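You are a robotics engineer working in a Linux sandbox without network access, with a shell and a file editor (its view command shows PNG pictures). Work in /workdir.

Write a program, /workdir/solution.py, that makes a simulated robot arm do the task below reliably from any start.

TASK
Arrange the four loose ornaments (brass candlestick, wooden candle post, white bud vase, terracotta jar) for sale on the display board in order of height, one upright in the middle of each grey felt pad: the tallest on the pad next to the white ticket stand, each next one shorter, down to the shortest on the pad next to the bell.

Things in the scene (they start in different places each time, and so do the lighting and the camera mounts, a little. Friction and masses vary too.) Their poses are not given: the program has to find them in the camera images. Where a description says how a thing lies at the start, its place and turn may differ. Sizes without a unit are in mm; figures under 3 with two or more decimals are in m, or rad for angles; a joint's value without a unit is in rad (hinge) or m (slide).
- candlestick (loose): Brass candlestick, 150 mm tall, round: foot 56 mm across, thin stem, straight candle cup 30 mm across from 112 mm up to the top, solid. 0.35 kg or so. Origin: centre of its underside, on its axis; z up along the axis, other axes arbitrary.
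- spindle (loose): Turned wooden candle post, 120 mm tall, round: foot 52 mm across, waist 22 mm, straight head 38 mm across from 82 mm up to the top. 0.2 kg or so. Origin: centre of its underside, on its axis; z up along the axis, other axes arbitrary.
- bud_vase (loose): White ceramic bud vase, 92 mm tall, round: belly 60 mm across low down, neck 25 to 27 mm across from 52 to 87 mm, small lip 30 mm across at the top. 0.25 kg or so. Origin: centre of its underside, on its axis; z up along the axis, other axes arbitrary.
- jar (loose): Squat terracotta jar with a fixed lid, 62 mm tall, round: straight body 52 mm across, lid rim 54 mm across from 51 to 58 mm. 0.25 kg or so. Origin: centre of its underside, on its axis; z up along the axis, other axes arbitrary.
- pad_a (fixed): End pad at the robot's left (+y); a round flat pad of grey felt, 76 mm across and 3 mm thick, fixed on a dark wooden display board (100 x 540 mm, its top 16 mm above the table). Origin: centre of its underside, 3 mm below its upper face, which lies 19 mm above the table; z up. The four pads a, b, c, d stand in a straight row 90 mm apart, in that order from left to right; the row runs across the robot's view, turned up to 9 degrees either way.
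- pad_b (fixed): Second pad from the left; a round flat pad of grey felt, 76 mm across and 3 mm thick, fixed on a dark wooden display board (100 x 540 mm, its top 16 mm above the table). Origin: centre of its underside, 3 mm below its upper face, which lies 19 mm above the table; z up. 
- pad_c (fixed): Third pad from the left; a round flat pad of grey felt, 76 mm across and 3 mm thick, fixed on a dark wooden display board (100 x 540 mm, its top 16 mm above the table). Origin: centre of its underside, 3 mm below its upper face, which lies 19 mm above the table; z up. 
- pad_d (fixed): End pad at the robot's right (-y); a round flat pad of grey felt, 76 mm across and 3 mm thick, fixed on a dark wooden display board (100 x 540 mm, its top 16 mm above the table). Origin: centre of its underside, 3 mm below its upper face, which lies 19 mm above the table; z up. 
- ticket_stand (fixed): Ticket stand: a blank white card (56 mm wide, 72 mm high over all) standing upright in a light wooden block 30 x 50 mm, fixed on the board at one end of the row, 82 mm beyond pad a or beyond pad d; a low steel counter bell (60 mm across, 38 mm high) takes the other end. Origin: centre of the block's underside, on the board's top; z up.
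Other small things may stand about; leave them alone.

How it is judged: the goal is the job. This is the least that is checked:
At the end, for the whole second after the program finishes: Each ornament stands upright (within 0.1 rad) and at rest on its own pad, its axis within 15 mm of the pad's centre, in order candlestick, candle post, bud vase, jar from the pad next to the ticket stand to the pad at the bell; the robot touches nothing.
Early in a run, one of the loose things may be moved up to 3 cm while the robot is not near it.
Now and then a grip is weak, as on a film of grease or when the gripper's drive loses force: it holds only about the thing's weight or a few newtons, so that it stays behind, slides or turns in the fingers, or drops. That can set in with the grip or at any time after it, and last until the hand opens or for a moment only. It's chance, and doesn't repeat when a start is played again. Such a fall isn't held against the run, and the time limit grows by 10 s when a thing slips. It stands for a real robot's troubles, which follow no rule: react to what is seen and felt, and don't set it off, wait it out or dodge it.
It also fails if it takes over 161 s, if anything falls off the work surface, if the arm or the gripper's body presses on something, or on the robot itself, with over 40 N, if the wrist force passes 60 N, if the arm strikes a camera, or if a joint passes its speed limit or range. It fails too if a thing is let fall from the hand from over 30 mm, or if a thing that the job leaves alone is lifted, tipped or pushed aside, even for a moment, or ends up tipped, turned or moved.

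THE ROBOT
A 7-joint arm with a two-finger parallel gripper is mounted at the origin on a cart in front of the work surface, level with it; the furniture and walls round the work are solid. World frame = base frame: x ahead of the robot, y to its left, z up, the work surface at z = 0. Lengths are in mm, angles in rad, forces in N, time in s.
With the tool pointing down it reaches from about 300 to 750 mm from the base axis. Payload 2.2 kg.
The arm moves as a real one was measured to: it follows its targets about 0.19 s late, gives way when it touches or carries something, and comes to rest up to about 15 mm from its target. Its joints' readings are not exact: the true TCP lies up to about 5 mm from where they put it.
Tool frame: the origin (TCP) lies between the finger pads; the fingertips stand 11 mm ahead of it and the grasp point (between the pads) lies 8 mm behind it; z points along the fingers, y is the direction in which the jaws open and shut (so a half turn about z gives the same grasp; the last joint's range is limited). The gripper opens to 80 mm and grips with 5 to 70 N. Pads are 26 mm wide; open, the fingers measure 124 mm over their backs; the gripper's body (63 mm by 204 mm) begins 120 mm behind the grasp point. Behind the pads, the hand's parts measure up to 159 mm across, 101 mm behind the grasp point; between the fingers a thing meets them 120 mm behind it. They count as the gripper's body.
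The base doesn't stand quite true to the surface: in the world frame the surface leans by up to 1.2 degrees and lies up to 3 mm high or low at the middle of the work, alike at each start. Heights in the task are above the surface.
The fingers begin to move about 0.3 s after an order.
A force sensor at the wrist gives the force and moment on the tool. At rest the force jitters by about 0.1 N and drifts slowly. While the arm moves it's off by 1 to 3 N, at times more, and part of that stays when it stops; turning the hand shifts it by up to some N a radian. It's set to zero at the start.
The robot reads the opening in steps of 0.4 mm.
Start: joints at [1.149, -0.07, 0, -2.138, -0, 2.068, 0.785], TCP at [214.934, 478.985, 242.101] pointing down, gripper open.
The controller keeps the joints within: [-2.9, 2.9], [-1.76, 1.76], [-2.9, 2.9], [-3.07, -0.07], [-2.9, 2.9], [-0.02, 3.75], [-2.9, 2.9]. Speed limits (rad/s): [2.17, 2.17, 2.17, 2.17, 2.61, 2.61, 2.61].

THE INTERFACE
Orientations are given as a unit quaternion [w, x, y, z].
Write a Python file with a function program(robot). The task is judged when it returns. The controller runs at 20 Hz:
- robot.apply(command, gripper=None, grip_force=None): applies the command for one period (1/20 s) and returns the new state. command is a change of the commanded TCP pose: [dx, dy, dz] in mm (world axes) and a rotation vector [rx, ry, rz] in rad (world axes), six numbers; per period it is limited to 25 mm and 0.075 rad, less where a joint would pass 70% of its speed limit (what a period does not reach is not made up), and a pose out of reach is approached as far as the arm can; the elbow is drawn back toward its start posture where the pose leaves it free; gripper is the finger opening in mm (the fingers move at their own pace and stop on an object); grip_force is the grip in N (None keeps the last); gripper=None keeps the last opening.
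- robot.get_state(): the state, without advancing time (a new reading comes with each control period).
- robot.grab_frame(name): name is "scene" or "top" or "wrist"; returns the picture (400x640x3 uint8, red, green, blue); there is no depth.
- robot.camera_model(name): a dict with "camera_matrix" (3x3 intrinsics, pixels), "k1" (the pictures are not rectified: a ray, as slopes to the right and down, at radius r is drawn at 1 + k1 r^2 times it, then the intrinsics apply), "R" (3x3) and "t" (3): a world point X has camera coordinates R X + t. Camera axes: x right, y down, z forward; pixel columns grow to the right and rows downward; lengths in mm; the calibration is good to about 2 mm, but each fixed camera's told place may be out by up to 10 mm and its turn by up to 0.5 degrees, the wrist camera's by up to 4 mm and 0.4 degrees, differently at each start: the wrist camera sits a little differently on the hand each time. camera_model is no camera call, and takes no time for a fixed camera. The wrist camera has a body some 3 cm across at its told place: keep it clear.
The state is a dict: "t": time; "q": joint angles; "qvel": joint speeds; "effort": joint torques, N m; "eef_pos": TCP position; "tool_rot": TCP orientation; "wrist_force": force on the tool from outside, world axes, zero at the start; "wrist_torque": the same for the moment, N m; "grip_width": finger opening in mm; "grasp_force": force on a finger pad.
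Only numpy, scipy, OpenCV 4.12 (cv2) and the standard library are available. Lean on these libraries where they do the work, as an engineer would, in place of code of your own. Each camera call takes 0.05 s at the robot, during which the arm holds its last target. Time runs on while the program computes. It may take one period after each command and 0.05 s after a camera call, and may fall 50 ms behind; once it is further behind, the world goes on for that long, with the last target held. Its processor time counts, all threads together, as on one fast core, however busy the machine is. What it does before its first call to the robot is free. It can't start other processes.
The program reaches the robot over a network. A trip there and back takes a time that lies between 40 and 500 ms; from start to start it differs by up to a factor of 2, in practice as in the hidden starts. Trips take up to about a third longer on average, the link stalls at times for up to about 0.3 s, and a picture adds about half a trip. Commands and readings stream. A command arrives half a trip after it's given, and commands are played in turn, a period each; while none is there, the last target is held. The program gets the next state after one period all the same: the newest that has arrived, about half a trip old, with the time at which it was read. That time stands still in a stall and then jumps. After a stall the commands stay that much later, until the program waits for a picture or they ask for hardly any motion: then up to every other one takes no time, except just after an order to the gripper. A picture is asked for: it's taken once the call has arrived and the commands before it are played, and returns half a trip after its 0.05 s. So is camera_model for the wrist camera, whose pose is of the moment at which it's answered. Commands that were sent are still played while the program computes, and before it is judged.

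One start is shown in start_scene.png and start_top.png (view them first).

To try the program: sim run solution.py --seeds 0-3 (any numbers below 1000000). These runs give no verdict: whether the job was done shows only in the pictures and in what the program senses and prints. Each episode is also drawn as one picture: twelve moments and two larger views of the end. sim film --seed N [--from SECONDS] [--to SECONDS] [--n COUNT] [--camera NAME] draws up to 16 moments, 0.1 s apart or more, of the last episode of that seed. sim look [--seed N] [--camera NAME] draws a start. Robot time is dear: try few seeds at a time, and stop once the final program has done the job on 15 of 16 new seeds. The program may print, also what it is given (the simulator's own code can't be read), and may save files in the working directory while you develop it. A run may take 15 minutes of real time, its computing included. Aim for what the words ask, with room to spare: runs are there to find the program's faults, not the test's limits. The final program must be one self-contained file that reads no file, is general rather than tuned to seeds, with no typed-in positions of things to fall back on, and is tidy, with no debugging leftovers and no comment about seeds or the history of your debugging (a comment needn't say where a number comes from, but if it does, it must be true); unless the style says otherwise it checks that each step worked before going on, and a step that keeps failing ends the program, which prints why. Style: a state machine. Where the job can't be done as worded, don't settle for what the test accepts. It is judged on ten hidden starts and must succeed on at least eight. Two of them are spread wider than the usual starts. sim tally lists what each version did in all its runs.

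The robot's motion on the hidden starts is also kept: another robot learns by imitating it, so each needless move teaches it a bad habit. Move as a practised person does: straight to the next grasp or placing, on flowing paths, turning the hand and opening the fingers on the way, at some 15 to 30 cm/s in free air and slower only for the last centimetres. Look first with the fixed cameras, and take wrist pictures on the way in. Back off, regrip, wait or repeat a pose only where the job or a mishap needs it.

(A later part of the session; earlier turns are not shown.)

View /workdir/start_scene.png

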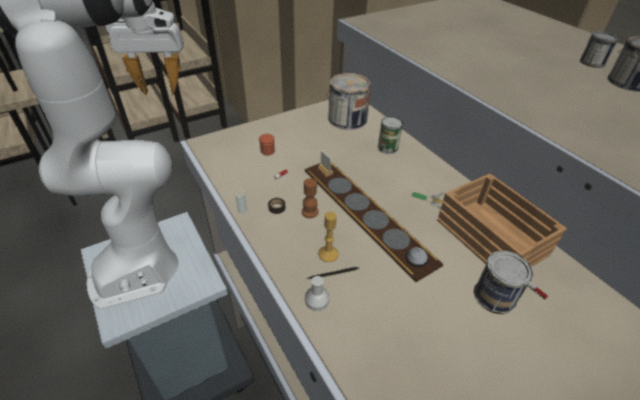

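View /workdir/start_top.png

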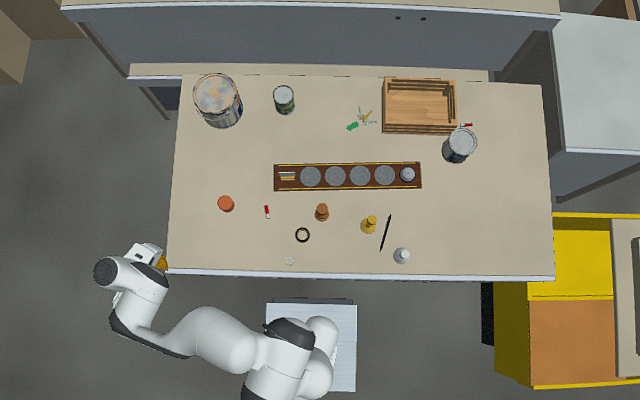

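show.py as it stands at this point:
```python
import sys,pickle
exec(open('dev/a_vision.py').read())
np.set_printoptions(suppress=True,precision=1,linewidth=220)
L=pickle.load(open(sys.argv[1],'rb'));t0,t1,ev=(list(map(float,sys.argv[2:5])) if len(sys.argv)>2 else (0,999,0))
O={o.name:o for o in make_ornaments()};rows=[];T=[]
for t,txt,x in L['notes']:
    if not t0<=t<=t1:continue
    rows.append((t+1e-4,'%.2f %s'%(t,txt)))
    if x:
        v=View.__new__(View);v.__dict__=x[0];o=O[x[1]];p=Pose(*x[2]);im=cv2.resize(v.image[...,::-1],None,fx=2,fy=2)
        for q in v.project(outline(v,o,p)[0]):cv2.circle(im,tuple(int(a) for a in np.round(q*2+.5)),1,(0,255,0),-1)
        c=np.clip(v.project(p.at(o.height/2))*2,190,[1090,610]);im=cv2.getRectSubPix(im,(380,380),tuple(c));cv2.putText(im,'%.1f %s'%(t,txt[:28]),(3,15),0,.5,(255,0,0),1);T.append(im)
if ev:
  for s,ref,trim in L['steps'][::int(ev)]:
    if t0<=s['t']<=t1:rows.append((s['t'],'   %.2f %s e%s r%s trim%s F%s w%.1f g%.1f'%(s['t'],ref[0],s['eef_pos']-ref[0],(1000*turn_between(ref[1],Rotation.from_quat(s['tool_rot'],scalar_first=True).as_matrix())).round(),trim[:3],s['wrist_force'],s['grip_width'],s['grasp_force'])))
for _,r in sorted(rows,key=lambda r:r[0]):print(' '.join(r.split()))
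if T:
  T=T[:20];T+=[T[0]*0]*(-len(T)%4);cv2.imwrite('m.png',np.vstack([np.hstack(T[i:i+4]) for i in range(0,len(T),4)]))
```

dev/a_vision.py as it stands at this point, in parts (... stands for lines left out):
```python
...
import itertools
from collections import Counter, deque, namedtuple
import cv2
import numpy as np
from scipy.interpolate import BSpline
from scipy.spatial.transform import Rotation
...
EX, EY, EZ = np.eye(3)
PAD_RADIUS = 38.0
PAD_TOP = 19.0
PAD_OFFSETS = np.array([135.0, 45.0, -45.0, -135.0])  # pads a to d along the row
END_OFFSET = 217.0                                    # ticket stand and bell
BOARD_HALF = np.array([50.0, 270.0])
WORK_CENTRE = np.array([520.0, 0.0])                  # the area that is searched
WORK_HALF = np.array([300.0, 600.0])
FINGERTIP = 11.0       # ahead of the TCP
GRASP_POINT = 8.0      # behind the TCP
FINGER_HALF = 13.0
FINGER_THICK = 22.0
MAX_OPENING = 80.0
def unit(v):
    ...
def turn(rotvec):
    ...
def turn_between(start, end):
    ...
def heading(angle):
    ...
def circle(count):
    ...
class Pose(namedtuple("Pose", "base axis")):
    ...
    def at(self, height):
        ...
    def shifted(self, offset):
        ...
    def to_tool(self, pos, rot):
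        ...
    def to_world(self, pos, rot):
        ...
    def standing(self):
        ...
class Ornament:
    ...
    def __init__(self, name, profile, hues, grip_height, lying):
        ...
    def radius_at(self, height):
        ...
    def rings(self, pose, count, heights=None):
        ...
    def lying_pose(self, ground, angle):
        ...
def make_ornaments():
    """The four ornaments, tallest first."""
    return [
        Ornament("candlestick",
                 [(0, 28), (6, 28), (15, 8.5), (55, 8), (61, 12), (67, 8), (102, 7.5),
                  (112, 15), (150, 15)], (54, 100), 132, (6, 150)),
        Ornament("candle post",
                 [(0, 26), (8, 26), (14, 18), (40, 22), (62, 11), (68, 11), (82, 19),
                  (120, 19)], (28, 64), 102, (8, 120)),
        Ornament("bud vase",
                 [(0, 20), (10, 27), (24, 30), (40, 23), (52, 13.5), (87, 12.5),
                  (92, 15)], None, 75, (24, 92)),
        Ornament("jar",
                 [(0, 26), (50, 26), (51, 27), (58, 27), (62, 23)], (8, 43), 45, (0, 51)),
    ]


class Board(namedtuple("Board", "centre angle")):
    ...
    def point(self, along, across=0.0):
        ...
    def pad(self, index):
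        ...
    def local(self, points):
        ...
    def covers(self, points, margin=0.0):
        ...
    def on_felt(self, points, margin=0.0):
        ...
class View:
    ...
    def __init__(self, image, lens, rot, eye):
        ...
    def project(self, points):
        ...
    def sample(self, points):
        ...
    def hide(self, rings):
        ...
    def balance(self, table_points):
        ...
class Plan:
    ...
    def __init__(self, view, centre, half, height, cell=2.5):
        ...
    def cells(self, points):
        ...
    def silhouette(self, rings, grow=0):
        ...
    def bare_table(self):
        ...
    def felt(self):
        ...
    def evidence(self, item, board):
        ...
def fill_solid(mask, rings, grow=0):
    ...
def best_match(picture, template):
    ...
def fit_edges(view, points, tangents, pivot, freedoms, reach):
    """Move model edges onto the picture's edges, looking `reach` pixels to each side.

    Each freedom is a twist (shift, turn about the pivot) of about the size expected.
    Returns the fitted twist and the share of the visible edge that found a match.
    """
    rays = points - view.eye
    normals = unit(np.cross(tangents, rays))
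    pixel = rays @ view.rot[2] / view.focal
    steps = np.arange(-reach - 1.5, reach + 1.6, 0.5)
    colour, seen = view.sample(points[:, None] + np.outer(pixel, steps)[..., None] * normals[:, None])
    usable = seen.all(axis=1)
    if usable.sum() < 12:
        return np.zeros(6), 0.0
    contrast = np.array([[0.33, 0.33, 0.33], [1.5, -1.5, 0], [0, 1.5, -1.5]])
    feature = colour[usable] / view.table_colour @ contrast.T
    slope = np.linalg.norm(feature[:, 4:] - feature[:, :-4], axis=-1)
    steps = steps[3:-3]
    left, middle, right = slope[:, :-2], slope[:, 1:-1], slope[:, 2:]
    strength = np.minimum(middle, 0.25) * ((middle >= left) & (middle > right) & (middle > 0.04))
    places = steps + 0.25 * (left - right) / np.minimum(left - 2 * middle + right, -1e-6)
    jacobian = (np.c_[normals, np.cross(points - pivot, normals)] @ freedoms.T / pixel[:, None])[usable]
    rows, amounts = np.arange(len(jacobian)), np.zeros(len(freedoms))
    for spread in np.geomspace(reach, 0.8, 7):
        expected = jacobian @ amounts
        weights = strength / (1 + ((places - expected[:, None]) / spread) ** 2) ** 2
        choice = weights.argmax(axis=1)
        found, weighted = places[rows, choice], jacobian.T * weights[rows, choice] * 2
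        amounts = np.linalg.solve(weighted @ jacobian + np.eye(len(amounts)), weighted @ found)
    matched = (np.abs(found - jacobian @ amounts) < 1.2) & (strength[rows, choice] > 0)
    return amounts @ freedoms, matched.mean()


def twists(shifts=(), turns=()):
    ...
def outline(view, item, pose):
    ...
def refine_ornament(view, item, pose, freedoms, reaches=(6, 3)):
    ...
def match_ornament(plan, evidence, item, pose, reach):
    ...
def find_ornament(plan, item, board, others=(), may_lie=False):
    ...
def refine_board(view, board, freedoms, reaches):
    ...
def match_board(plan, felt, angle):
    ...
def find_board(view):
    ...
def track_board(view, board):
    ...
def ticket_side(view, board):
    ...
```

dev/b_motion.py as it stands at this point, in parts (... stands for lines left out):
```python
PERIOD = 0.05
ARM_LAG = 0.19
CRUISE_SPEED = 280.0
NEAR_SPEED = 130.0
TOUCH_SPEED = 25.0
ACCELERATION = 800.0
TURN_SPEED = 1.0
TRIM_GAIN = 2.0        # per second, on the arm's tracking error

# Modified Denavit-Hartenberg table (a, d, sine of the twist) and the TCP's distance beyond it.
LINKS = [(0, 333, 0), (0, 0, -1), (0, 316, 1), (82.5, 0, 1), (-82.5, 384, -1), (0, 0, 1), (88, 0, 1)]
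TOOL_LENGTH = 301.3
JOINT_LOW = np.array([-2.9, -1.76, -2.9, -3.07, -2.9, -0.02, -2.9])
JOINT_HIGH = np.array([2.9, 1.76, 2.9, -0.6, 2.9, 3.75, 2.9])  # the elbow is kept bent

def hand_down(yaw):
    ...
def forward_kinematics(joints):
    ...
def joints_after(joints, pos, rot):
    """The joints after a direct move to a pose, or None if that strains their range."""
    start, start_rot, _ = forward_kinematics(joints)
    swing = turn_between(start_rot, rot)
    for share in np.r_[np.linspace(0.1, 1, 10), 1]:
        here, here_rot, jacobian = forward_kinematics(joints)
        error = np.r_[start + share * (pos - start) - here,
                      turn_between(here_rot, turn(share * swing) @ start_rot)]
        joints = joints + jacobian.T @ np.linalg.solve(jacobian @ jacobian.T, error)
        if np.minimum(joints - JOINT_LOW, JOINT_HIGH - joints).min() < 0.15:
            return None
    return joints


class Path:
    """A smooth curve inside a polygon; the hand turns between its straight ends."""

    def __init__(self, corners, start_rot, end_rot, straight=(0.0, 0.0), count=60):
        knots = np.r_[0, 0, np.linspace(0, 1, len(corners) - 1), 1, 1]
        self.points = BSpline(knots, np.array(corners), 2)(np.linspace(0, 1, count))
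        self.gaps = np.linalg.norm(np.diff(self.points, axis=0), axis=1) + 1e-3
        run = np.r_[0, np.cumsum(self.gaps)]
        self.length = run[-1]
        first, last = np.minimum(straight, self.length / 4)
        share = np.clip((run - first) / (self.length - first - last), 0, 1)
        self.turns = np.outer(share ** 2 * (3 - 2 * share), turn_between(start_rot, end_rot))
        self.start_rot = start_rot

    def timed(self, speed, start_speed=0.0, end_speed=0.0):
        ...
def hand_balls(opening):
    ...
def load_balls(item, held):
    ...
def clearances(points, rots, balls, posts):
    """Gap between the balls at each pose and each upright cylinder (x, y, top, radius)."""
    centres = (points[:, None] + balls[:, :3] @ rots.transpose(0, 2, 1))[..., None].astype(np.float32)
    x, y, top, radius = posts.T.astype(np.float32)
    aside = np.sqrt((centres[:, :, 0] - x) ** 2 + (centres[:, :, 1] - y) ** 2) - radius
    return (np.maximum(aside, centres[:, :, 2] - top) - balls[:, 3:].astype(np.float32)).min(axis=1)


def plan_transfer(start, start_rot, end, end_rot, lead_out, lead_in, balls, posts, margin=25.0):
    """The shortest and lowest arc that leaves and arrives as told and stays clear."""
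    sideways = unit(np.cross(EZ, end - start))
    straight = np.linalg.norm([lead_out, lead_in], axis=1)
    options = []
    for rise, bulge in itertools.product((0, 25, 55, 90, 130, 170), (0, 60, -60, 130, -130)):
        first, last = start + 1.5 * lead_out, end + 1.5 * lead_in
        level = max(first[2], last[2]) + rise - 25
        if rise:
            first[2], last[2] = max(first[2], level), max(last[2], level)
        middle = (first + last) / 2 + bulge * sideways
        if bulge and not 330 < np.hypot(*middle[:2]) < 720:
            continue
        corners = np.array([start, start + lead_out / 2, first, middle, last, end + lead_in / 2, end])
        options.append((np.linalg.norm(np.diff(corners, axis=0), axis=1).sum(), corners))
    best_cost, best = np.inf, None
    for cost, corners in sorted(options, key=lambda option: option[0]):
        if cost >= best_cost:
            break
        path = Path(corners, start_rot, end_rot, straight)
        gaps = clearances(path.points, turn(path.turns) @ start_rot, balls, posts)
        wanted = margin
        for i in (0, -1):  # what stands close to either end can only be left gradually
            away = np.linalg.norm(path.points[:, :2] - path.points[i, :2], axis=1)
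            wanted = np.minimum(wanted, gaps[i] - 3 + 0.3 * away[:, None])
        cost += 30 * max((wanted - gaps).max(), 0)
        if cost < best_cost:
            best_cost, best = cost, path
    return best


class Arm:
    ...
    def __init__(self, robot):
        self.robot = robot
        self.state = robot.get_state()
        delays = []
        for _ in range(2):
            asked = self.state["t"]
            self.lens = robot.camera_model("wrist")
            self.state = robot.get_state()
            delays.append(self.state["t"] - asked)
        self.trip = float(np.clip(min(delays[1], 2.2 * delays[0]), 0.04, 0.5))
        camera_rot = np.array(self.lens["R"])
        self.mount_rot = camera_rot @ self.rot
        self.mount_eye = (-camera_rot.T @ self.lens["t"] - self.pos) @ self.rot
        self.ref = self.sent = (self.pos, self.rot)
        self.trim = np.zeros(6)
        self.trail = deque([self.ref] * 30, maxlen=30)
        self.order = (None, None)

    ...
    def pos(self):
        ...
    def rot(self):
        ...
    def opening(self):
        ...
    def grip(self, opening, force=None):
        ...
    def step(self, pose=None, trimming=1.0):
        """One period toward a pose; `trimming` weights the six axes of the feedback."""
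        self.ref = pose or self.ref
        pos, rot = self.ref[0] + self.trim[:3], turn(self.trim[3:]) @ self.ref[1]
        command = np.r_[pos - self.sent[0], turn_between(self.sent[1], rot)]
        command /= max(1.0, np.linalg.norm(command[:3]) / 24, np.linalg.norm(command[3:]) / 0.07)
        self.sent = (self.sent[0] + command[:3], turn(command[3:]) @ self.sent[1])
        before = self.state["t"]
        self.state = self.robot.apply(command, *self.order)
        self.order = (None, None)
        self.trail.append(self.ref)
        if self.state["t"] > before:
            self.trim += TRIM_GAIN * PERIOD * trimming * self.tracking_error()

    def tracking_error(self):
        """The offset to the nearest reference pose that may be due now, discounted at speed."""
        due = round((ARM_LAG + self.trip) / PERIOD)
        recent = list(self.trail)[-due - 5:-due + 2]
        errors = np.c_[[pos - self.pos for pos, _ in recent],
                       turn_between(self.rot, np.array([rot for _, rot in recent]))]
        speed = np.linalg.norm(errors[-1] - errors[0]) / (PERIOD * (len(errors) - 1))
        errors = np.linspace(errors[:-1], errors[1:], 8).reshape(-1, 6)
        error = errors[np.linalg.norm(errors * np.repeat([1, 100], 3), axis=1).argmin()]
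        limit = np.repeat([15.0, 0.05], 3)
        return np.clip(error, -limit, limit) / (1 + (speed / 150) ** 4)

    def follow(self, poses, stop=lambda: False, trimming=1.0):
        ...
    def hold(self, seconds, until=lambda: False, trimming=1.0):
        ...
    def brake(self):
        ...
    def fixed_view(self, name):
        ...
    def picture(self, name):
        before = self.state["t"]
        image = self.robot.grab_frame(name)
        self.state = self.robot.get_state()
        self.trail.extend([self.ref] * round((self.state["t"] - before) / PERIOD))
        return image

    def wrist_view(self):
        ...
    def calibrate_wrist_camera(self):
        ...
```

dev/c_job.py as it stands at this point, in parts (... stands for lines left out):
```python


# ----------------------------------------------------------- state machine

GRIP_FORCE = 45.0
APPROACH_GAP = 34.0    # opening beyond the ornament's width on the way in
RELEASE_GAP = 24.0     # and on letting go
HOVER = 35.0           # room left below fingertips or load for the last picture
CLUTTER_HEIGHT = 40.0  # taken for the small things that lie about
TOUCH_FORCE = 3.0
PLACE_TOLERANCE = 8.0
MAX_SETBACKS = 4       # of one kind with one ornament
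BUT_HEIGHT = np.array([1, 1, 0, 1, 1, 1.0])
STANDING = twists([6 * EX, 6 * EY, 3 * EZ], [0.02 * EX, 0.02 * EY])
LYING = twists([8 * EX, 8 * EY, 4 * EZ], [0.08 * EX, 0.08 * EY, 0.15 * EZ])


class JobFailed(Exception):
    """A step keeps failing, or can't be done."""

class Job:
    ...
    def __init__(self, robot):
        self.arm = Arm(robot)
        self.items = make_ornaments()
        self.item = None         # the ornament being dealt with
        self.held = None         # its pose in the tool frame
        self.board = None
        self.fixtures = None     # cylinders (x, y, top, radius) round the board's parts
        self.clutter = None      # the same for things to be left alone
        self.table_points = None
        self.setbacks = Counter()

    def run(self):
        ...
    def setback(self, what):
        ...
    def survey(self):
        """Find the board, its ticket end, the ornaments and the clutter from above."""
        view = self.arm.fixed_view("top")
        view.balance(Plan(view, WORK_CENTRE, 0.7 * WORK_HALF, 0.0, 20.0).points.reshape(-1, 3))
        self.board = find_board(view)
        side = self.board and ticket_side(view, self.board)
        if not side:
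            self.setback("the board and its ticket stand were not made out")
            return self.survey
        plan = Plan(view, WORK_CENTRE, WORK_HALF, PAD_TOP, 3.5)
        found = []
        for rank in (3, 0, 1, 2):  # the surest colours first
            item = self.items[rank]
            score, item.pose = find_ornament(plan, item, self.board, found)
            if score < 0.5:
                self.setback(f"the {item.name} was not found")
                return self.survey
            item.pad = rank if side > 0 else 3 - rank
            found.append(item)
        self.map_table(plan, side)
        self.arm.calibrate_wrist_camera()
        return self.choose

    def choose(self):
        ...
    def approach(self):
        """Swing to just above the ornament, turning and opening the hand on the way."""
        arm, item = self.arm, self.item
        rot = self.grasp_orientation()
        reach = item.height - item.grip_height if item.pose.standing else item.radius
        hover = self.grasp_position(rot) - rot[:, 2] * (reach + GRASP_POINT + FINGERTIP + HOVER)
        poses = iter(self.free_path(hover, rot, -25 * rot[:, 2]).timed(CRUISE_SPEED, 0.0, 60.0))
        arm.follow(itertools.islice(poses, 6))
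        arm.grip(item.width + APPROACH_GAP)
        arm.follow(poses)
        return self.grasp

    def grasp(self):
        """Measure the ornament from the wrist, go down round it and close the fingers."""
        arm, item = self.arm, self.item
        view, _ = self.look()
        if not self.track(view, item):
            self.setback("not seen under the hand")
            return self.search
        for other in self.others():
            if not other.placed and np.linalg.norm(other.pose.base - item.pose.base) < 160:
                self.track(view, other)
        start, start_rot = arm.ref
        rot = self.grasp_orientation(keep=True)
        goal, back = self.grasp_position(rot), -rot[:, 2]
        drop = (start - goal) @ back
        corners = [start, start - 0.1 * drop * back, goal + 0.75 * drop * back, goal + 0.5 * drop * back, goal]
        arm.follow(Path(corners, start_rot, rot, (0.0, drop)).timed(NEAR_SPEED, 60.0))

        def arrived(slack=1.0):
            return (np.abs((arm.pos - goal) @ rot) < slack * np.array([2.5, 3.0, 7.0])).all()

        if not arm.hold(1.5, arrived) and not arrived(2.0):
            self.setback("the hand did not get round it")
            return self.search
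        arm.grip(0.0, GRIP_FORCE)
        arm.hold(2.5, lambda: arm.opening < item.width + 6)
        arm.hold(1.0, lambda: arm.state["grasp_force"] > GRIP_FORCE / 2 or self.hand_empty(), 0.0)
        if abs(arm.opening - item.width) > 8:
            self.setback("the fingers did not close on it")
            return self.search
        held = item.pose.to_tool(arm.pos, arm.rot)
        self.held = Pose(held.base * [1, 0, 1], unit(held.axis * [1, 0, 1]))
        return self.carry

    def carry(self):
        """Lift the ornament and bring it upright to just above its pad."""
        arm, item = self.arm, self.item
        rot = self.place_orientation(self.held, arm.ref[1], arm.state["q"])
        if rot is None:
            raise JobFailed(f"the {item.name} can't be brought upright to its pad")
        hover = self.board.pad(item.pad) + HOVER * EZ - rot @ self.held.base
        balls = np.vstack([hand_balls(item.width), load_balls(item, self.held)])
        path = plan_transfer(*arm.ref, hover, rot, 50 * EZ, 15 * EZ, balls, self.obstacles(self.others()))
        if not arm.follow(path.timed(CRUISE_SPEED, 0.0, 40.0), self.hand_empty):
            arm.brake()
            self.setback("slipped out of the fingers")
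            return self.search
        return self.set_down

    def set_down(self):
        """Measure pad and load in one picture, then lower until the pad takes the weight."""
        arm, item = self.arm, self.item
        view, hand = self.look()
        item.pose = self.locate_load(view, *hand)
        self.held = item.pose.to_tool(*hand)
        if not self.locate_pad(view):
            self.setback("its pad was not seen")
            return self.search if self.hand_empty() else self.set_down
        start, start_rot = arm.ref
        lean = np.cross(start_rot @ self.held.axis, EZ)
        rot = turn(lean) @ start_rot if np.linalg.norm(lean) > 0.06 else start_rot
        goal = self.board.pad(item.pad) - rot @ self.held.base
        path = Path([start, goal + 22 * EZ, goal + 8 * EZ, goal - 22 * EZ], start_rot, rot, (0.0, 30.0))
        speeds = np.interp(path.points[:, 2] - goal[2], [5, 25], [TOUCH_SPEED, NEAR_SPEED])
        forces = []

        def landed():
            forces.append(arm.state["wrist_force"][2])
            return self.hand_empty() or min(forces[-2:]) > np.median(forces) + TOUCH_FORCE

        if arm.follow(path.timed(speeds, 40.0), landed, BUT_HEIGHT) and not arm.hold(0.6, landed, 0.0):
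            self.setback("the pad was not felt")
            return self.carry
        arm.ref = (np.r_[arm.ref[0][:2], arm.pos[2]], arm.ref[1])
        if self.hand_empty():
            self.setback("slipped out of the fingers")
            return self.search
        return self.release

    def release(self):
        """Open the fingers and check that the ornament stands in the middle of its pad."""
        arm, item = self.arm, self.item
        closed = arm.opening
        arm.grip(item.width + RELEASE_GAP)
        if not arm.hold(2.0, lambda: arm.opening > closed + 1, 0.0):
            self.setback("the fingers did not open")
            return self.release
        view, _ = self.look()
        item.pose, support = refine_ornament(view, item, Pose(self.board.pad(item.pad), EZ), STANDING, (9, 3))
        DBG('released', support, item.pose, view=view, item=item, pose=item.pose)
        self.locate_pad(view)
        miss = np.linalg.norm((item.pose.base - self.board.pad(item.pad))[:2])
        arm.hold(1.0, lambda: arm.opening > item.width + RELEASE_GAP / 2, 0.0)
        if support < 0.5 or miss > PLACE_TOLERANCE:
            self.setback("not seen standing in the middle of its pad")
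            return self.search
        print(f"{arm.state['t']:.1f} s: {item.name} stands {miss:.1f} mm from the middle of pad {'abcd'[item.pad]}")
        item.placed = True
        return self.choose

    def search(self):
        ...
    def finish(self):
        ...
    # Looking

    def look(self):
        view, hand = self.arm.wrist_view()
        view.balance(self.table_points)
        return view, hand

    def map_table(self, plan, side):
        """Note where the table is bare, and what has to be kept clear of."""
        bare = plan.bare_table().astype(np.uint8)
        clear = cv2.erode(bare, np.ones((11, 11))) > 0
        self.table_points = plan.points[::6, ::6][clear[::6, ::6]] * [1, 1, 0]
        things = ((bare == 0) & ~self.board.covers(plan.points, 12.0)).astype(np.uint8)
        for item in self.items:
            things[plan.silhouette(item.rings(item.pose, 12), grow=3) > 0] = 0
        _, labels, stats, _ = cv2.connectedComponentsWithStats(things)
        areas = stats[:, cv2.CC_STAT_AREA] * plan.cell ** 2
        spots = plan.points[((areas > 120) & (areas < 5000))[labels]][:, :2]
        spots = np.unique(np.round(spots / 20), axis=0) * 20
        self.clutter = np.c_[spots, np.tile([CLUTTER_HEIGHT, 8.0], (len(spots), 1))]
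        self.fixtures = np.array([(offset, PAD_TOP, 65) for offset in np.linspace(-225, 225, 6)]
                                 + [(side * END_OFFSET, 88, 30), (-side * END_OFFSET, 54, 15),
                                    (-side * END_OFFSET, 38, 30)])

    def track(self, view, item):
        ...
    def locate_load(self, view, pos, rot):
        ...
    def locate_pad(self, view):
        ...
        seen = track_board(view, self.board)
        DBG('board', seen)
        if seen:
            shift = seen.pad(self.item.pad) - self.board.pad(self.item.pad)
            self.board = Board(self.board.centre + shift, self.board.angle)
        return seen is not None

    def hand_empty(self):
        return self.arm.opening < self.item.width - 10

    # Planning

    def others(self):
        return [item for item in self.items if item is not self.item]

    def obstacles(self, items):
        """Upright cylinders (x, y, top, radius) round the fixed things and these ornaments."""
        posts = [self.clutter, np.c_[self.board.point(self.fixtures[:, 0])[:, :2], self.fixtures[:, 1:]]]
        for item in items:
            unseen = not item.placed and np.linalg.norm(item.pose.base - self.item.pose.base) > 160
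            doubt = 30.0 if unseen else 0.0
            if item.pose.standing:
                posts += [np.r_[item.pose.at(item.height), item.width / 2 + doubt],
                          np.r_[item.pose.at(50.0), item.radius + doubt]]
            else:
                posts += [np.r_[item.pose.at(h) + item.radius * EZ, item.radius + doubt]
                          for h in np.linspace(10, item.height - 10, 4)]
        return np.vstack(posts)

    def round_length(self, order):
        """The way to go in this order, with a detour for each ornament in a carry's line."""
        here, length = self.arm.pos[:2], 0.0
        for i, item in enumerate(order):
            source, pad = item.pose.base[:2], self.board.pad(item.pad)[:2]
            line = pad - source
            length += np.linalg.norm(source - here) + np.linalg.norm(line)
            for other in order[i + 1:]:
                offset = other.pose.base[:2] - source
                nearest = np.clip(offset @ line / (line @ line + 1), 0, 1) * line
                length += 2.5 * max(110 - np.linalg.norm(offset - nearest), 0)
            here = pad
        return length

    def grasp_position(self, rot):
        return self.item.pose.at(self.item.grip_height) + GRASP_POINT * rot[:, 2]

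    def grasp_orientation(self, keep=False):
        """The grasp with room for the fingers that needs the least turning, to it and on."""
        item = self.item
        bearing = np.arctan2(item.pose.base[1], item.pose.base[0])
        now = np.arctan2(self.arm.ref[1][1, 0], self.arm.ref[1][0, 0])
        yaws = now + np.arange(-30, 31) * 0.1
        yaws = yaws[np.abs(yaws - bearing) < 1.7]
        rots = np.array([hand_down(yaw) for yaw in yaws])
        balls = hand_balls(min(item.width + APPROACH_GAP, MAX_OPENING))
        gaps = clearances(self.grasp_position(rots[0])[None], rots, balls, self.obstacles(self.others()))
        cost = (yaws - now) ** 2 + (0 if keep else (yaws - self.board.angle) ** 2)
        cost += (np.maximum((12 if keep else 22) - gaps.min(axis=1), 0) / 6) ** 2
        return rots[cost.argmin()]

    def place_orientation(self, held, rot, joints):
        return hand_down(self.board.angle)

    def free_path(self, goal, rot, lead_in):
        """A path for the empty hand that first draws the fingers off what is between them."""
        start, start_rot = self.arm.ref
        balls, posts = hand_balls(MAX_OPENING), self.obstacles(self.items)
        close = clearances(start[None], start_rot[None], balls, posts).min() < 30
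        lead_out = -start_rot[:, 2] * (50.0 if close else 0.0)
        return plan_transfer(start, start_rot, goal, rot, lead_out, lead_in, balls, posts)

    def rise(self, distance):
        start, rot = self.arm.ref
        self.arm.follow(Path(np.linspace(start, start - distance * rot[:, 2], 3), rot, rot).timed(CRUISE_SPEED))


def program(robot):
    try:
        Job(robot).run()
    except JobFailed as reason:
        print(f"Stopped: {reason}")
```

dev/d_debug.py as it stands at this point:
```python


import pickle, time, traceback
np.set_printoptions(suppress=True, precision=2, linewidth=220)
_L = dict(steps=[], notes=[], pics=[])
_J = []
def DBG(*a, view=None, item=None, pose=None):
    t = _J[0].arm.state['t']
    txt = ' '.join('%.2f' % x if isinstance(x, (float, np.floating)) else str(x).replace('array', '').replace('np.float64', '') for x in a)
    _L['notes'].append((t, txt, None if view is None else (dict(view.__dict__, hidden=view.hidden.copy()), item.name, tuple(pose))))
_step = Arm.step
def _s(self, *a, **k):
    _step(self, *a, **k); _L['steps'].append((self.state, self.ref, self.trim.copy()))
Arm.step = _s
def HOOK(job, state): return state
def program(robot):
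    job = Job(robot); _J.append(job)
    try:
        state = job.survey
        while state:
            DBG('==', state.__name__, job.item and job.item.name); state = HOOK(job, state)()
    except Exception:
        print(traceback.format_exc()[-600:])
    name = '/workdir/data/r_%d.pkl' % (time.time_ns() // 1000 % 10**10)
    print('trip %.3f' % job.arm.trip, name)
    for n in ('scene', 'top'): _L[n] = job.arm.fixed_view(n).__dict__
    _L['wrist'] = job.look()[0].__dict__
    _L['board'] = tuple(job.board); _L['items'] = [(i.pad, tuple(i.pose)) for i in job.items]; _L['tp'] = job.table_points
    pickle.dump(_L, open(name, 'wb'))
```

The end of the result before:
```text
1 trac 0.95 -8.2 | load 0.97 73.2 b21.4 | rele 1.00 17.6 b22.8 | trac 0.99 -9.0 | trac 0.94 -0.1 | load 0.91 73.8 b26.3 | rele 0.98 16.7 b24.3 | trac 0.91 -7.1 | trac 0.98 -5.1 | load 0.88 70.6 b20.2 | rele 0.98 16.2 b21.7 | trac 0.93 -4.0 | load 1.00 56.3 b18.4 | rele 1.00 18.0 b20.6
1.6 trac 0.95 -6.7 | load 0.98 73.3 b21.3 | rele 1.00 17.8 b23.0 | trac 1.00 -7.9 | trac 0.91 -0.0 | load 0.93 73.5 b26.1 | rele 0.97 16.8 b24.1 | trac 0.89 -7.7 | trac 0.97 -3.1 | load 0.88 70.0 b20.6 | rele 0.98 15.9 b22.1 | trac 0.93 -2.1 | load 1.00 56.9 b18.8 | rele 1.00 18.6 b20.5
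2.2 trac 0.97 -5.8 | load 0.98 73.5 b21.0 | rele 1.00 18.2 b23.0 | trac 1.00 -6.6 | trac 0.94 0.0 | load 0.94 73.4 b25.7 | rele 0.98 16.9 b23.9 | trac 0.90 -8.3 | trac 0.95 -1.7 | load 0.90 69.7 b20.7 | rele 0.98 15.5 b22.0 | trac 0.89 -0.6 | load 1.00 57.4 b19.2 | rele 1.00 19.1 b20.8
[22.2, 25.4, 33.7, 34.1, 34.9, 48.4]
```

```bash
cd /workdir; cat > ed.py <<'E'
class F:
    def __init__(s,p):s.p='/workdir/dev/'+p
    def __enter__(s):s.s=open(s.p).read();return s
    def __exit__(s,e,*a):
        if e is None:open(s.p,'w').write(s.s)
    def rep(s,a,b):
        assert s.s.count(a)==1,(s.s.count(a),a);s.s=s.s.replace(a,b)
    def between(s,a,b,new):
        assert s.s.count(a)==1,a
        i=s.s.index(a);j=s.s.index(b,i);s.s=s.s[:i]+new+s.s[j:]
E
python3 - <<'E'
from ed import F
with F('a_vision.py') as f:
    f.rep("    feature = colour[usable] / view.table_colour @ contrast.T\n","""    linear = (colour[usable] / view.table_colour) ** 2  # blur is symmetric in linear light
    feature = linear / (2 * np.sqrt(linear.mean(axis=(1, 2), keepdims=True) + 0.01)) @ contrast.T
""")
    f.rep("None, 75,","None, 76,");f.rep("(8, 43), 45,","(8, 43), 47,")
with F('b_motion.py') as f:
    f.rep("TRIM_GAIN = 2.0        # per second, on the arm's tracking error\n","TRIM_GAIN = 1.5        # integral feedback on the tracking error, per second\nPULL_GAIN = 0.7        # proportional feedback\n")
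    f.rep("        self.trail = deque([self.ref] * 30, maxlen=30)\n","        self.error = np.zeros(6)\n        self.backlog = 0  # periods by which a stall of the link has made the commands late\n        self.trail = deque([self.ref] * 40, maxlen=40)\n")
    f.rep("        pos, rot = self.ref[0] + self.trim[:3], turn(self.trim[3:]) @ self.ref[1]\n","        offset = self.trim + PULL_GAIN * self.error\n        pos, rot = self.ref[0] + offset[:3], turn(offset[3:]) @ self.ref[1]\n")
    f.rep("            self.trim += TRIM_GAIN * PERIOD * trimming * self.tracking_error()\n","""            self.backlog = max(self.backlog, min(int((self.state["t"] - before) / PERIOD) - 1, 8))
            self.error += 0.4 * (trimming * self.tracking_error() - self.error)
            self.trim += TRIM_GAIN * PERIOD * self.error
""")
    f.rep("[-due - 5:-due + 2]","[-due - self.backlog - 5:-due + 2]")
    f.rep("        return image\n","        self.backlog = 0\n        return image\n")
    f.rep("balls, posts, margin=25.0):","balls, posts, margin=22.0):")
    f.between("    for rise, bulge in itertools","    best_cost, best =","""    detours = [(0, 0.5), *itertools.product((50, -50, 110, -110, 180, -180), (0.25, 0.5, 0.8))]
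    for rise, (bulge, share) in itertools.product((0, 25, 45, 70, 100, 140, 180), detours):
        first, last = start + 1.5 * lead_out, end + 1.5 * lead_in
        level = max(first[2], last[2]) + rise - 25
        if rise:
            first[2], last[2] = max(first[2], level), max(last[2], level)
        middle = first + share * (last - first) + bulge * sideways
        if bulge and (rise > 45 or not 330 < np.hypot(*middle[:2]) < 720):
            continue
        corners = np.array([start, start + lead_out / 2, first, middle, last, end + lead_in / 2, end])
        length = np.linalg.norm(np.diff(corners, axis=0), axis=1).sum()
        options.append((length + 0.3 * abs(bulge) + max(rise - 45, 0), corners))
""")
    f.rep("straight=(0.0, 0.0), count=60)","straight=(0.0, 0.0), count=50)")
with F('c_job.py') as f:
    f.rep("GRIP_FORCE = 45.0\n","GRIP_FORCE = 45.0\nRIGHTING_FORCE = 70.0  # a fallen ornament is held far from its centre of mass\n")
    f.rep("CLUTTER_HEIGHT = 40.0  # taken for the small things that lie about","CLUTTER_HEIGHT = 40.0  # taken for small things, unless they are long and thin\nLOOKOUT_HEIGHT = 230.0")
    f.rep("TOUCH_FORCE = 3.0\nPLACE_TOLERANCE = 8.0","TOUCH_FORCE = 3.0\nBUMP_FORCE = 10.0\nPLACE_TOLERANCE = 9.0")
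    f.rep("STANDING = twists([6 * EX, 6 * EY, 3 * EZ], [0.02 * EX, 0.02 * EY])","STANDING = twists([6 * EX, 6 * EY, 1.2 * EZ], [0.02 * EX, 0.02 * EY])\nON_PAD = twists([6 * EX, 6 * EY, 5 * EZ], [0.02 * EX, 0.02 * EY])")
    f.rep("        self.board = None\n        self.fixtures = None     # cylinders (x, y, top, radius) round the board's parts\n        self.clutter = None      # the same for things to be left alone",
      "        self.home = self.arm.ref\n        self.board = None        # as the wrist camera last saw it\n        self.top_board = None    # as the overhead camera sees it\n        self.fixtures = None     # cylinders (place in the row, top, radius) round the board's parts\n        self.clutter = None      # cylinders (x, y, top, radius) round things to be left alone")
    f.rep("        self.board = find_board(view)","        self.board = self.top_board = find_board(view)")
    f.between("        rot = self.grasp_orientation()\n","    def carry(",'''        rot = self.grasp_orientation()
        reach = item.height - item.grip_height if item.pose.standing else item.radius
        hover = self.grasp_position(rot) - rot[:, 2] * (reach + GRASP_POINT + FINGERTIP + HOVER)
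        poses = self.free_path(hover, rot, -25 * rot[:, 2]).timed(CRUISE_SPEED, 0.0, 60.0)
        arm.follow(itertools.islice(poses, 6))
        arm.grip(item.width + APPROACH_GAP)
        arm.follow(poses)
        return self.grasp

    def grasp(self):
        """Measure the ornament from the wrist, go down round it and close the fingers."""
        arm, item = self.arm, self.item
        view, _ = self.look()
        expected = item.pose.at(item.height / 2)
        if not self.track(view, item):
            self.setback("not seen under the hand")
            return self.search
        if not item.pose.standing and np.linalg.norm(item.pose.at(item.height / 2) - expected) > 20:
            self.setback("it has rolled on")
            return self.approach
        for other in self.others():
            if not other.placed and self.is_neighbour(other):
                self.track(view, other)
        if not self.reach_round():
            self.setback("the hand did not get round it")
            return self.search
        arm.grip(0.0, GRIP_FORCE if item.pose.standing else RIGHTING_FORCE)
        arm.hold(2.5, lambda: arm.opening < item.width + 6)
        arm.hold(1.0, lambda: arm.state["grasp_force"] > GRIP_FORCE / 2 or self.hand_empty(), 0.0)
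        if not -13 < arm.opening - item.width < 6:
            self.setback("the fingers did not close on it")
            return self.search
        held = item.pose.to_tool(arm.pos, arm.rot)
        self.held = Pose(held.base * [1, 0, 1], unit(held.axis * [1, 0, 1]))
        return self.carry

''')
    f.rep("""self.hand_empty):
            arm.brake()
            self.setback("slipped out of the fingers")
            return self.search
""","""self.hand_empty):
            return self.lose
""")
    f.rep("""        view, hand = self.look()
        item.pose = self.locate_load""","""        view, hand = self.look()
        if self.hand_empty():
            return self.lose
        item.pose = self.locate_load""")
    f.rep("return self.search if self.hand_empty() else self.set_down","return self.set_down")
    f.rep("""        arm.ref = (np.r_[arm.ref[0][:2], arm.pos[2]], arm.ref[1])
        if self.hand_empty():
            self.setback("slipped out of the fingers")
            return self.search
""","""        if self.hand_empty():
            return self.lose
        arm.ref = (np.r_[arm.ref[0][:2], arm.pos[2]], arm.ref[1])
""")
    f.between("        if not arm.hold(2.0, lambda: arm.opening > closed","    # Looking",'''        if not arm.hold(2.0, lambda: arm.opening > closed + 1, BUT_HEIGHT):
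            self.setback("the fingers did not open")
            return self.release
        view, hand = self.look()
        item.pose = Pose(self.held.to_world(*hand).base, EZ)
        self.confirm_placed(view)
        arm.hold(1.0, lambda: arm.opening > item.width + RELEASE_GAP / 2)
        if not item.placed:
            self.setback("not seen standing in the middle of its pad")
            return self.search
        return self.choose

    def lose(self):
        """The fingers have closed on nothing: note where, and come to a stop."""
        base = self.held.to_world(self.arm.pos, self.arm.rot).base
        self.item.pose = Pose(base * [1, 1, 0], EZ)
        self.setback("slipped out of the fingers")
        self.arm.grip(self.item.width + APPROACH_GAP)
        self.arm.brake()
        return self.search

    def search(self):
        """Find the ornament again, standing or fallen: from above its last place, or from afar."""
        arm, item = self.arm, self.item
        item.placed = False
        arm.grip(item.width + APPROACH_GAP)
        arm.hold(2.0, lambda: arm.state["grasp_force"] < 2, 0.0)
        place = item.pose.at(item.height / 2)
        bearing = np.arctan2(place[1], place[0])
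        lookout = np.clip(np.hypot(*place[:2]) - 30, 340, 690) * heading(bearing) + LOOKOUT_HEIGHT * EZ
        rot = arm.ref[1] if arm.ref[1][2, 2] < -0.98 else hand_down(bearing)
        arm.follow(self.free_path(lookout, rot).timed(CRUISE_SPEED))
        arm.hold(1.5, lambda: arm.opening > item.width + RELEASE_GAP - 2)
        view, _ = self.look()
        if self.spot_from_wrist(view, place):
            on_pad = item.pose.standing and np.linalg.norm(item.pose.base - self.board.pad(item.pad)) < 30
            return self.choose if on_pad and self.confirm_placed(view) else self.approach
        if self.spot_from_top():
            return self.approach
        arm.follow(self.free_path(*self.home).timed(CRUISE_SPEED))
        if self.spot_from_top():
            return self.approach
        self.setback("not found again")
        return self.search

    def finish(self):
        """Lift the hand clear and check that the display still stands."""
        arm = self.arm
        start, rot = arm.ref
        if start[2] < LOOKOUT_HEIGHT - 1:
            away = start - 50 * rot[:, 2]
            arm.follow(Path([start, away, away + 50 * EZ], rot, rot).timed(CRUISE_SPEED))
        wrist, top = self.look()[0], self.look_from_top()
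        for item in self.items:
            if not self.still_stands(item, wrist, top):
                self.item = item
                self.setback("not seen on its pad at the end")
                return self.search
        print("All four ornaments stand on their pads.")
        return None

    # Feeling

    def hand_empty(self):
        return self.arm.opening < self.item.width - 10 and self.arm.state["grasp_force"] < 2

    def reach_round(self):
        """Centre the open hand over the ornament and lower it; False if it bumps or stays off."""
        arm = self.arm
        start, start_rot = arm.ref
        rot = self.grasp_orientation(keep=True)
        goal, back = self.grasp_position(rot), -rot[:, 2]
        drop = (start - goal) @ back
        at_rest = np.array(arm.state["wrist_force"])

        def bumped():
            return np.linalg.norm(arm.state["wrist_force"] - at_rest) > BUMP_FORCE

        def arrived(slack=1.0):
            return (np.abs((arm.pos - goal) @ rot) < slack * np.array([3.0, 3.5, 9.0])).all()

        corners = [start, start - 0.1 * drop * back, goal + 0.8 * drop * back, goal + 0.5 * drop * back, goal]
        if not arm.follow(Path(corners, start_rot, rot, (0.0, drop)).timed(NEAR_SPEED, 60.0), bumped):
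            arm.ref = (arm.pos, arm.ref[1])
            return False
        return (arm.hold(1.5, lambda: arrived() or bumped()) or arrived(1.7)) and not bumped()

''')
    f.rep("    def map_table(self",'''    def look_from_top(self):
        view = self.arm.fixed_view("top")
        view.balance(self.table_points)
        return Plan(view, WORK_CENTRE, WORK_HALF, PAD_TOP, 3.5)

    def map_table(self''')
    f.between("        _, labels, stats, _ =","        self.fixtures = np",'''        self.clutter = np.zeros((0, 4))
        _, labels, stats, _ = cv2.connectedComponentsWithStats(things)
        areas = stats[:, cv2.CC_STAT_AREA] * plan.cell ** 2
        for label in np.flatnonzero((areas > 200) & (areas < 5000)):
            points = plan.points[labels == label][:, :2]
            width, length = sorted(cv2.minAreaRect(points.astype(np.float32))[1])
            top = min(width, CLUTTER_HEIGHT) if length > 2 * width else CLUTTER_HEIGHT
            spots = points[np.unique(points // 18, axis=0, return_index=True)[1]]
            self.clutter = np.vstack([self.clutter, np.c_[spots, np.tile([top, 6.0], (len(spots), 1))]])
''')
    f.between("    def hand_empty(self):\n        return self.arm.opening < self.item.width - 10\n","    # Planning",'''    def confirm_placed(self, view):
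        """Mark the ornament as placed if the picture has it upright in the middle of its pad."""
        item = self.item
        pose, support = refine_ornament(view, item, item.pose, ON_PAD, (9, 5, 3))
        DBG('released', support, pose, view=view, item=item, pose=pose)
        if support > 0.55 and pose.axis[2] > np.cos(0.1):
            item.pose = pose
            self.locate_pad(view)
            miss = np.linalg.norm((pose.base - self.board.pad(item.pad))[:2])
            item.placed = miss < PLACE_TOLERANCE
            print(f"{self.arm.state['t']:.1f} s: {item.name}: {miss:.1f} mm from the middle of its pad")
        return item.placed

    def still_stands(self, item, wrist, top):
        """Whether the wrist view or the overhead plan shows an ornament on its pad."""
        pose, support = refine_ornament(wrist, item, Pose(self.board.pad(item.pad), EZ), STANDING, (12, 6, 3))
        score, _ = match_ornament(top, top.evidence(item, self.top_board), item,
                                  Pose(self.top_board.pad(item.pad), EZ), PLACE_TOLERANCE)
        DBG('final', item.name, support, score, pose.base - self.board.pad(item.pad), view=wrist, item=item, pose=pose)
        return support > 0.6 or score > 0.5

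    def spot_from_wrist(self, view, place):
        """Look for the ornament round a place, whichever way it lies."""
        item = self.item
        score, pose = find_ornament(Plan(view, place, 260.0, PAD_TOP, 3.0), item, self.board,
                                    self.others(), may_lie=True)
        floor = self.board.centre[2] - (0 if self.board.covers(pose.at(item.height / 2)) else PAD_TOP)
        ground = np.r_[pose.at(item.height / 2)[:2], floor]
        angle = np.arctan2(pose.axis[1], pose.axis[0])
        guesses = [pose, Pose(ground, EZ)] + [item.lying_pose(ground, angle + k * np.pi / 2) for k in (1, 2, 3)]
        pose, support = max((refine_ornament(view, item, guess, STANDING if guess.standing else LYING, (9, 5, 3))
                             for guess in guesses), key=lambda fit: fit[1])
        DBG('spot', score, support, pose, view=view, item=item, pose=pose)
        if score < 0.25 or support < 0.6:
            return False
        item.pose = pose
        return True

    def spot_from_top(self):
        """Look for the ornament all over the table, whichever way it lies."""
        score, pose = find_ornament(self.look_from_top(), self.item, self.top_board, self.others(), may_lie=True)
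        DBG('spot top', score, pose)
        if score > 0.55:
            self.item.pose = pose.shifted(self.board.centre - self.top_board.centre)
        return score > 0.55

''')
    f.rep("    def obstacles(self",'''    def is_neighbour(self, item):
        return np.linalg.norm((item.pose.base - self.item.pose.base)[:2]) < 160

    def obstacles(self''')
    f.rep("        posts = [self.clutter, np.c_[","        table = [0, 0, 0, 2000]\n        posts = [table, self.clutter, np.c_[")
    f.between("            unseen = not","            if item.pose.standing:","            doubt = 0.0 if item.placed or self.is_neighbour(item) else 30.0  # it may have been moved\n")
    f.rep("2.5 * max(110 -","4 * max(120 -")
    f.between("    def grasp_position(self","\n\ndef program",'''    def grasp_position(self, rot):
        """The TCP's place for a grasp; on a fallen ornament the fingertips stay off the ground."""
        item = self.item
        if item.pose.standing:
            return item.pose.at(item.grip_height) + GRASP_POINT * rot[:, 2]
        point = item.pose.at(min(item.grip_height, item.height - item.width / 2))
        floor = self.board.centre[2] if self.board.covers(point, 45.0) else 0.0
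        dip = (GRASP_POINT + FINGERTIP) * abs(rot[2, 2]) + FINGER_HALF * abs(rot[2, 0])
        point[2] = max(point[2], min(floor + dip + 4, point[2] + 14))
        return point + GRASP_POINT * rot[:, 2]

    def grasp_orientation(self, keep=False):
        """The grasp with room for the fingers that needs the least turning, to it and on.

        With `keep`, the hand is already above the ornament and turns only if it must.
        """
        item = self.item
        if not item.pose.standing:
            return self.righting_orientation(keep)
        bearing = np.arctan2(item.pose.base[1], item.pose.base[0])
        now = np.arctan2(self.arm.ref[1][0, 1], -self.arm.ref[1][1, 1])
        yaws = now + np.arange(-60, 61) * 0.1
        yaws = yaws[np.abs(yaws - bearing) < 1.7]
        rots = np.array([hand_down(yaw) for yaw in yaws])
        cost = (yaws - now) ** 2 + (0 if keep else (yaws - self.board.angle) ** 2)
        cost += self.crowding(self.grasp_position(rots[0])[None], rots, 6.0 if keep else 14.0)
        return rots[cost.argmin()]

    def righting_orientation(self, keep):
        """A slanting grasp on a fallen ornament from which the arm can stand it on its pad."""
        arm, item = self.arm, self.item
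        angle = np.arctan2(item.pose.axis[1], item.pose.axis[0])
        leans, flips = np.array(list(itertools.product((0.35, 0.6, 0.85), (0.0, np.pi)))).T
        rots = (turn(np.outer(leans, heading(angle + np.pi / 2)))
                @ np.array([hand_down(angle + flip) for flip in flips]))
        swings = np.linalg.norm(turn_between(arm.ref[1], rots), axis=1)
        if keep:
            return rots[swings.argmin()]
        places = np.array([self.grasp_position(rot) for rot in rots])
        for i in np.argsort(0.3 * swings + 2 * np.abs(leans - 0.75) + self.crowding(places, rots, 14.0)):
            joints = joints_after(arm.state["q"], places[i] - 90 * rots[i][:, 2], rots[i])
            if joints is not None and joints_after(joints, places[i], rots[i]) is not None:
                if self.place_orientation(item.pose.to_tool(places[i], rots[i]), rots[i], joints) is not None:
                    return rots[i]
        raise JobFailed(f"the {item.name} lies where the arm can't stand it up")

    def place_orientation(self, held, rot, joints):
        """How to hold the hand so that its load is upright over the pad; None if out of reach."""
        if -held.axis[2] > np.cos(0.2):
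            return hand_down(self.board.angle)
        upright = turn(EY * np.arctan2(held.axis[0], -held.axis[2]))
        rots = np.array([hand_down(yaw) @ upright for yaw in np.arange(20) * np.pi / 10])
        places = self.board.pad(self.item.pad) - rots @ held.base
        crowding = self.crowding(places, rots, 14.0)
        for i in np.argsort(np.linalg.norm(turn_between(rot, rots), axis=1) + crowding):
            withdrawn = places[i] - 60 * rots[i][:, 2] + 30 * EZ
            if crowding[i] < 6 and joints_after(joints, withdrawn, rots[i]) is not None:
                return rots[i]
        return None

    def crowding(self, places, rots, room):
        """A cost for each pose of the open hand that has less than this room round it."""
        balls = hand_balls(min(self.item.width + APPROACH_GAP, MAX_OPENING))
        gaps = clearances(places, rots, balls, self.obstacles(self.others())).min(axis=1)
        return (np.maximum(room - gaps, 0) / 6) ** 2

    def free_path(self, goal, rot, lead_in=0 * EZ):
        """A path for the empty hand that first draws the fingers off what is between them."""
        start, start_rot = self.arm.ref
        balls, posts = hand_balls(MAX_OPENING), self.obstacles(self.items)
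        close = clearances(start[None], start_rot[None], balls, posts).min() < 30
        lead_out = -start_rot[:, 2] * (50.0 if close else 1.0)
        return plan_transfer(start, start_rot, goal, rot, lead_out, lead_in, balls, posts)
''')
with F('b_motion.py') as f:
    f.rep("    swing = turn_between(start_rot, rot)\n    for share in","    if np.hypot(*(pos - TOOL_LENGTH * rot[:, 2])[:2]) < 260:  # the wrist would near the base\n        return None\n    swing = turn_between(start_rot, rot)\n    for share in")
with F('d_debug.py') as f:
    f.between("    for n in ('scene'","    _L['board']","")
E
cat dev/[a-d]_*.py > devrun.py; sim run devrun.py --seeds 1-6 | tee out.txt; for f in $(grep -o '/workdir/data.*pkl' out.txt); do echo $f; python3 show.py $f | grep -E 'final|spot' ; done
```

```text
seed 1: ran (36.57 s, 0.18 s of it while the program computed)
  peaks (forces smoothed over 0.04 s; joint_speed as a share of its limit): {'wrist_N': 8.84, 'joint_speed': 0.44}
  printed:
    8.5 s: candlestick: 5.8 mm from the middle of its pad
    17.4 s: bud vase: 2.6 mm from the middle of its pad
    25.9 s: jar: 1.8 mm from the middle of its pad
    33.9 s: candle post: 2.6 mm from the middle of its pad
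    All four ornaments stand on their pads.
    trip 0.125 /workdir/data/r_7747480223.pkl
seed 2: ran (38.58 s, 0.17 s of it while the program computed)
  peaks (forces smoothed over 0.04 s; joint_speed as a share of its limit): {'wrist_N': 6.77, 'joint_speed': 0.49}
  printed:
    9.3 s: candlestick: 4.6 mm from the middle of its pad
    19.6 s: candle post: 1.9 mm from the middle of its pad
    27.1 s: jar: 2.9 mm from the middle of its pad
    35.8 s: bud vase: 3.1 mm from the middle of its pad
    All four ornaments stand on their pads.
    trip 0.158 /workdir/data/r_7754817281.pkl
seed 3: ran (37.68 s, 0.15 s of it while the program computed)
  peaks (forces smoothed over 0.04 s; joint_speed as a share of its limit): {'wrist_N': 8.57, 'joint_speed': 0.4}
  printed:
    8.9 s: bud vase: 1.8 mm from the middle of its pad
    17.5 s: jar: 1.1 mm from the middle of its pad
    25.8 s: candlestick: 1.6 mm from the middle of its pad
    35.0 s: candle post: 3.7 mm from the middle of its pad
    All four ornaments stand on their pads.
    trip 0.142 /workdir/data/r_7750445058.pkl
seed 4: ran (40.97 s, 0.12 s of it while the program computed)
  peaks (forces smoothed over 0.04 s; joint_speed as a share of its limit): {'wrist_N': 9.29, 'joint_speed': 0.53}
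  printed:
    10.1 s: candlestick: 3.2 mm from the middle of its pad
    19.4 s: jar: 2.4 mm from the middle of its pad
    28.6 s: candle post: 2.2 mm from the middle of its pad
    38.0 s: bud vase: 1.4 mm from the middle of its pad
    All four ornaments stand on their pads.
    trip 0.200 /workdir/data/r_7753213041.pkl
seed 5: ran (37.59 s, 0.18 s of it while the program computed)
  peaks (forces smoothed over 0.04 s; joint_speed as a share of its limit): {'wrist_N': 8.69, 'joint_speed': 0.48}
  printed:
    8.8 s: bud vase: 5.3 mm from the middle of its pad
    17.6 s: jar: 2.7 mm from the middle of its pad
    25.8 s: candlestick: 1.8 mm from the middle of its pad
    34.9 s: candle post: 4.7 mm from the middle of its pad
    All four ornaments stand on their pads.
    trip 0.117 /workdir/data/r_7844576685.pkl
seed 6: ran (39.98 s, 0.15 s of it while the program computed)
  peaks (forces smoothed over 0.04 s; joint_speed as a share of its limit): {'wrist_N': 8.25, 'joint_speed': 0.49}
  printed:
    10.5 s: bud vase: 4.2 mm from the middle of its pad
    19.1 s: candlestick: 1.9 mm from the middle of its pad
    26.2 s: jar: its pad was not seen
    28.2 s: jar: 6.0 mm from the middle of its pad
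    37.0 s: candle post: 1.1 mm from the middle of its pad
    All four ornaments stand on their pads.
    trip 0.200 /workdir/data/r_7863998017.pkl
seed 1 drawn, picture: /workdir/pics/film_32_1.png
seed 2 drawn, picture: /workdir/pics/film_32_2.png
seed 3 drawn, picture: /workdir/pics/film_32_3.png
seed 4 drawn, picture: /workdir/pics/film_32_4.png
seed 5 drawn, picture: /workdir/pics/film_32_5.png
seed 6 drawn, picture: /workdir/pics/film_32_6.png
6 run
/workdir/data/r_7747480223.pkl
35.10 final candlestick 0.75 -0.13 [ 0.24 3.74 -1.19]
35.10 final candle post 0.74 -0.10 [ 4.98 -2.84 -1.27]
35.10 final bud vase 0.69 0.40 [ 7.84 -1.01 -0.52]
35.10 final jar 0.75 0.64 [10.07 -4.45 -0.7 ]
/workdir/data/r_7754817281.pkl
37.09 final candlestick 0.65 0.63 [-3.13 1.08 -0.97]
37.09 final candle post 0.83 -0.25 [-0.81 -0.8 -1.08]
37.09 final bud vase 0.82 0.16 [-0.92 -5.22 -1.6 ]
37.09 final jar 0.92 0.44 [ 1.42 -4.3 -1.31]
/workdir/data/r_7750445058.pkl
36.24 final candlestick 0.84 0.65 [ 6.42 -1.89 -2.92]
36.24 final candle post 0.80 -0.22 [ 2.99 -5.98 -1.38]
36.24 final bud vase 0.82 0.19 [-1.13 -2.07 -0.06]
36.24 final jar 0.69 0.43 [-3.41 -2.71 -0.88]
/workdir/data/r_7753213041.pkl
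39.48 final candlestick 0.89 0.65 [ 8.62 -0.92 -4.09]
39.48 final candle post 0.81 0.59 [ 6.42 -1.87 -1.64]
39.48 final bud vase 0.77 0.28 [ 0.53 -3.48 -1.12]
39.48 final jar 0.79 -0.25 [-0.93 -4.45 -0.79]
/workdir/data/r_7844576685.pkl
36.12 final candlestick 0.95 0.63 [ 6.13 -3.02 -2.79]
36.12 final candle post 0.82 -0.05 [ 3.65 -7.18 -1.71]
36.12 final bud vase 0.79 0.31 [-3.52 1.95 -1.11]
36.12 final jar 0.76 0.55 [-2.65 -4.77 -0.67]
/workdir/data/r_7863998017.pkl
38.48 final candlestick 0.73 -0.08 [ 0.02 -3.92 -1.03]
38.48 final candle post 0.72 -0.03 [ 1.41 -3.79 -1.44]
38.48 final bud vase 0.73 0.52 [ 6.14 -0.97 -0.43]
38.48 final jar 0.55 0.58 [11.64 -5.35 -0.13]
```

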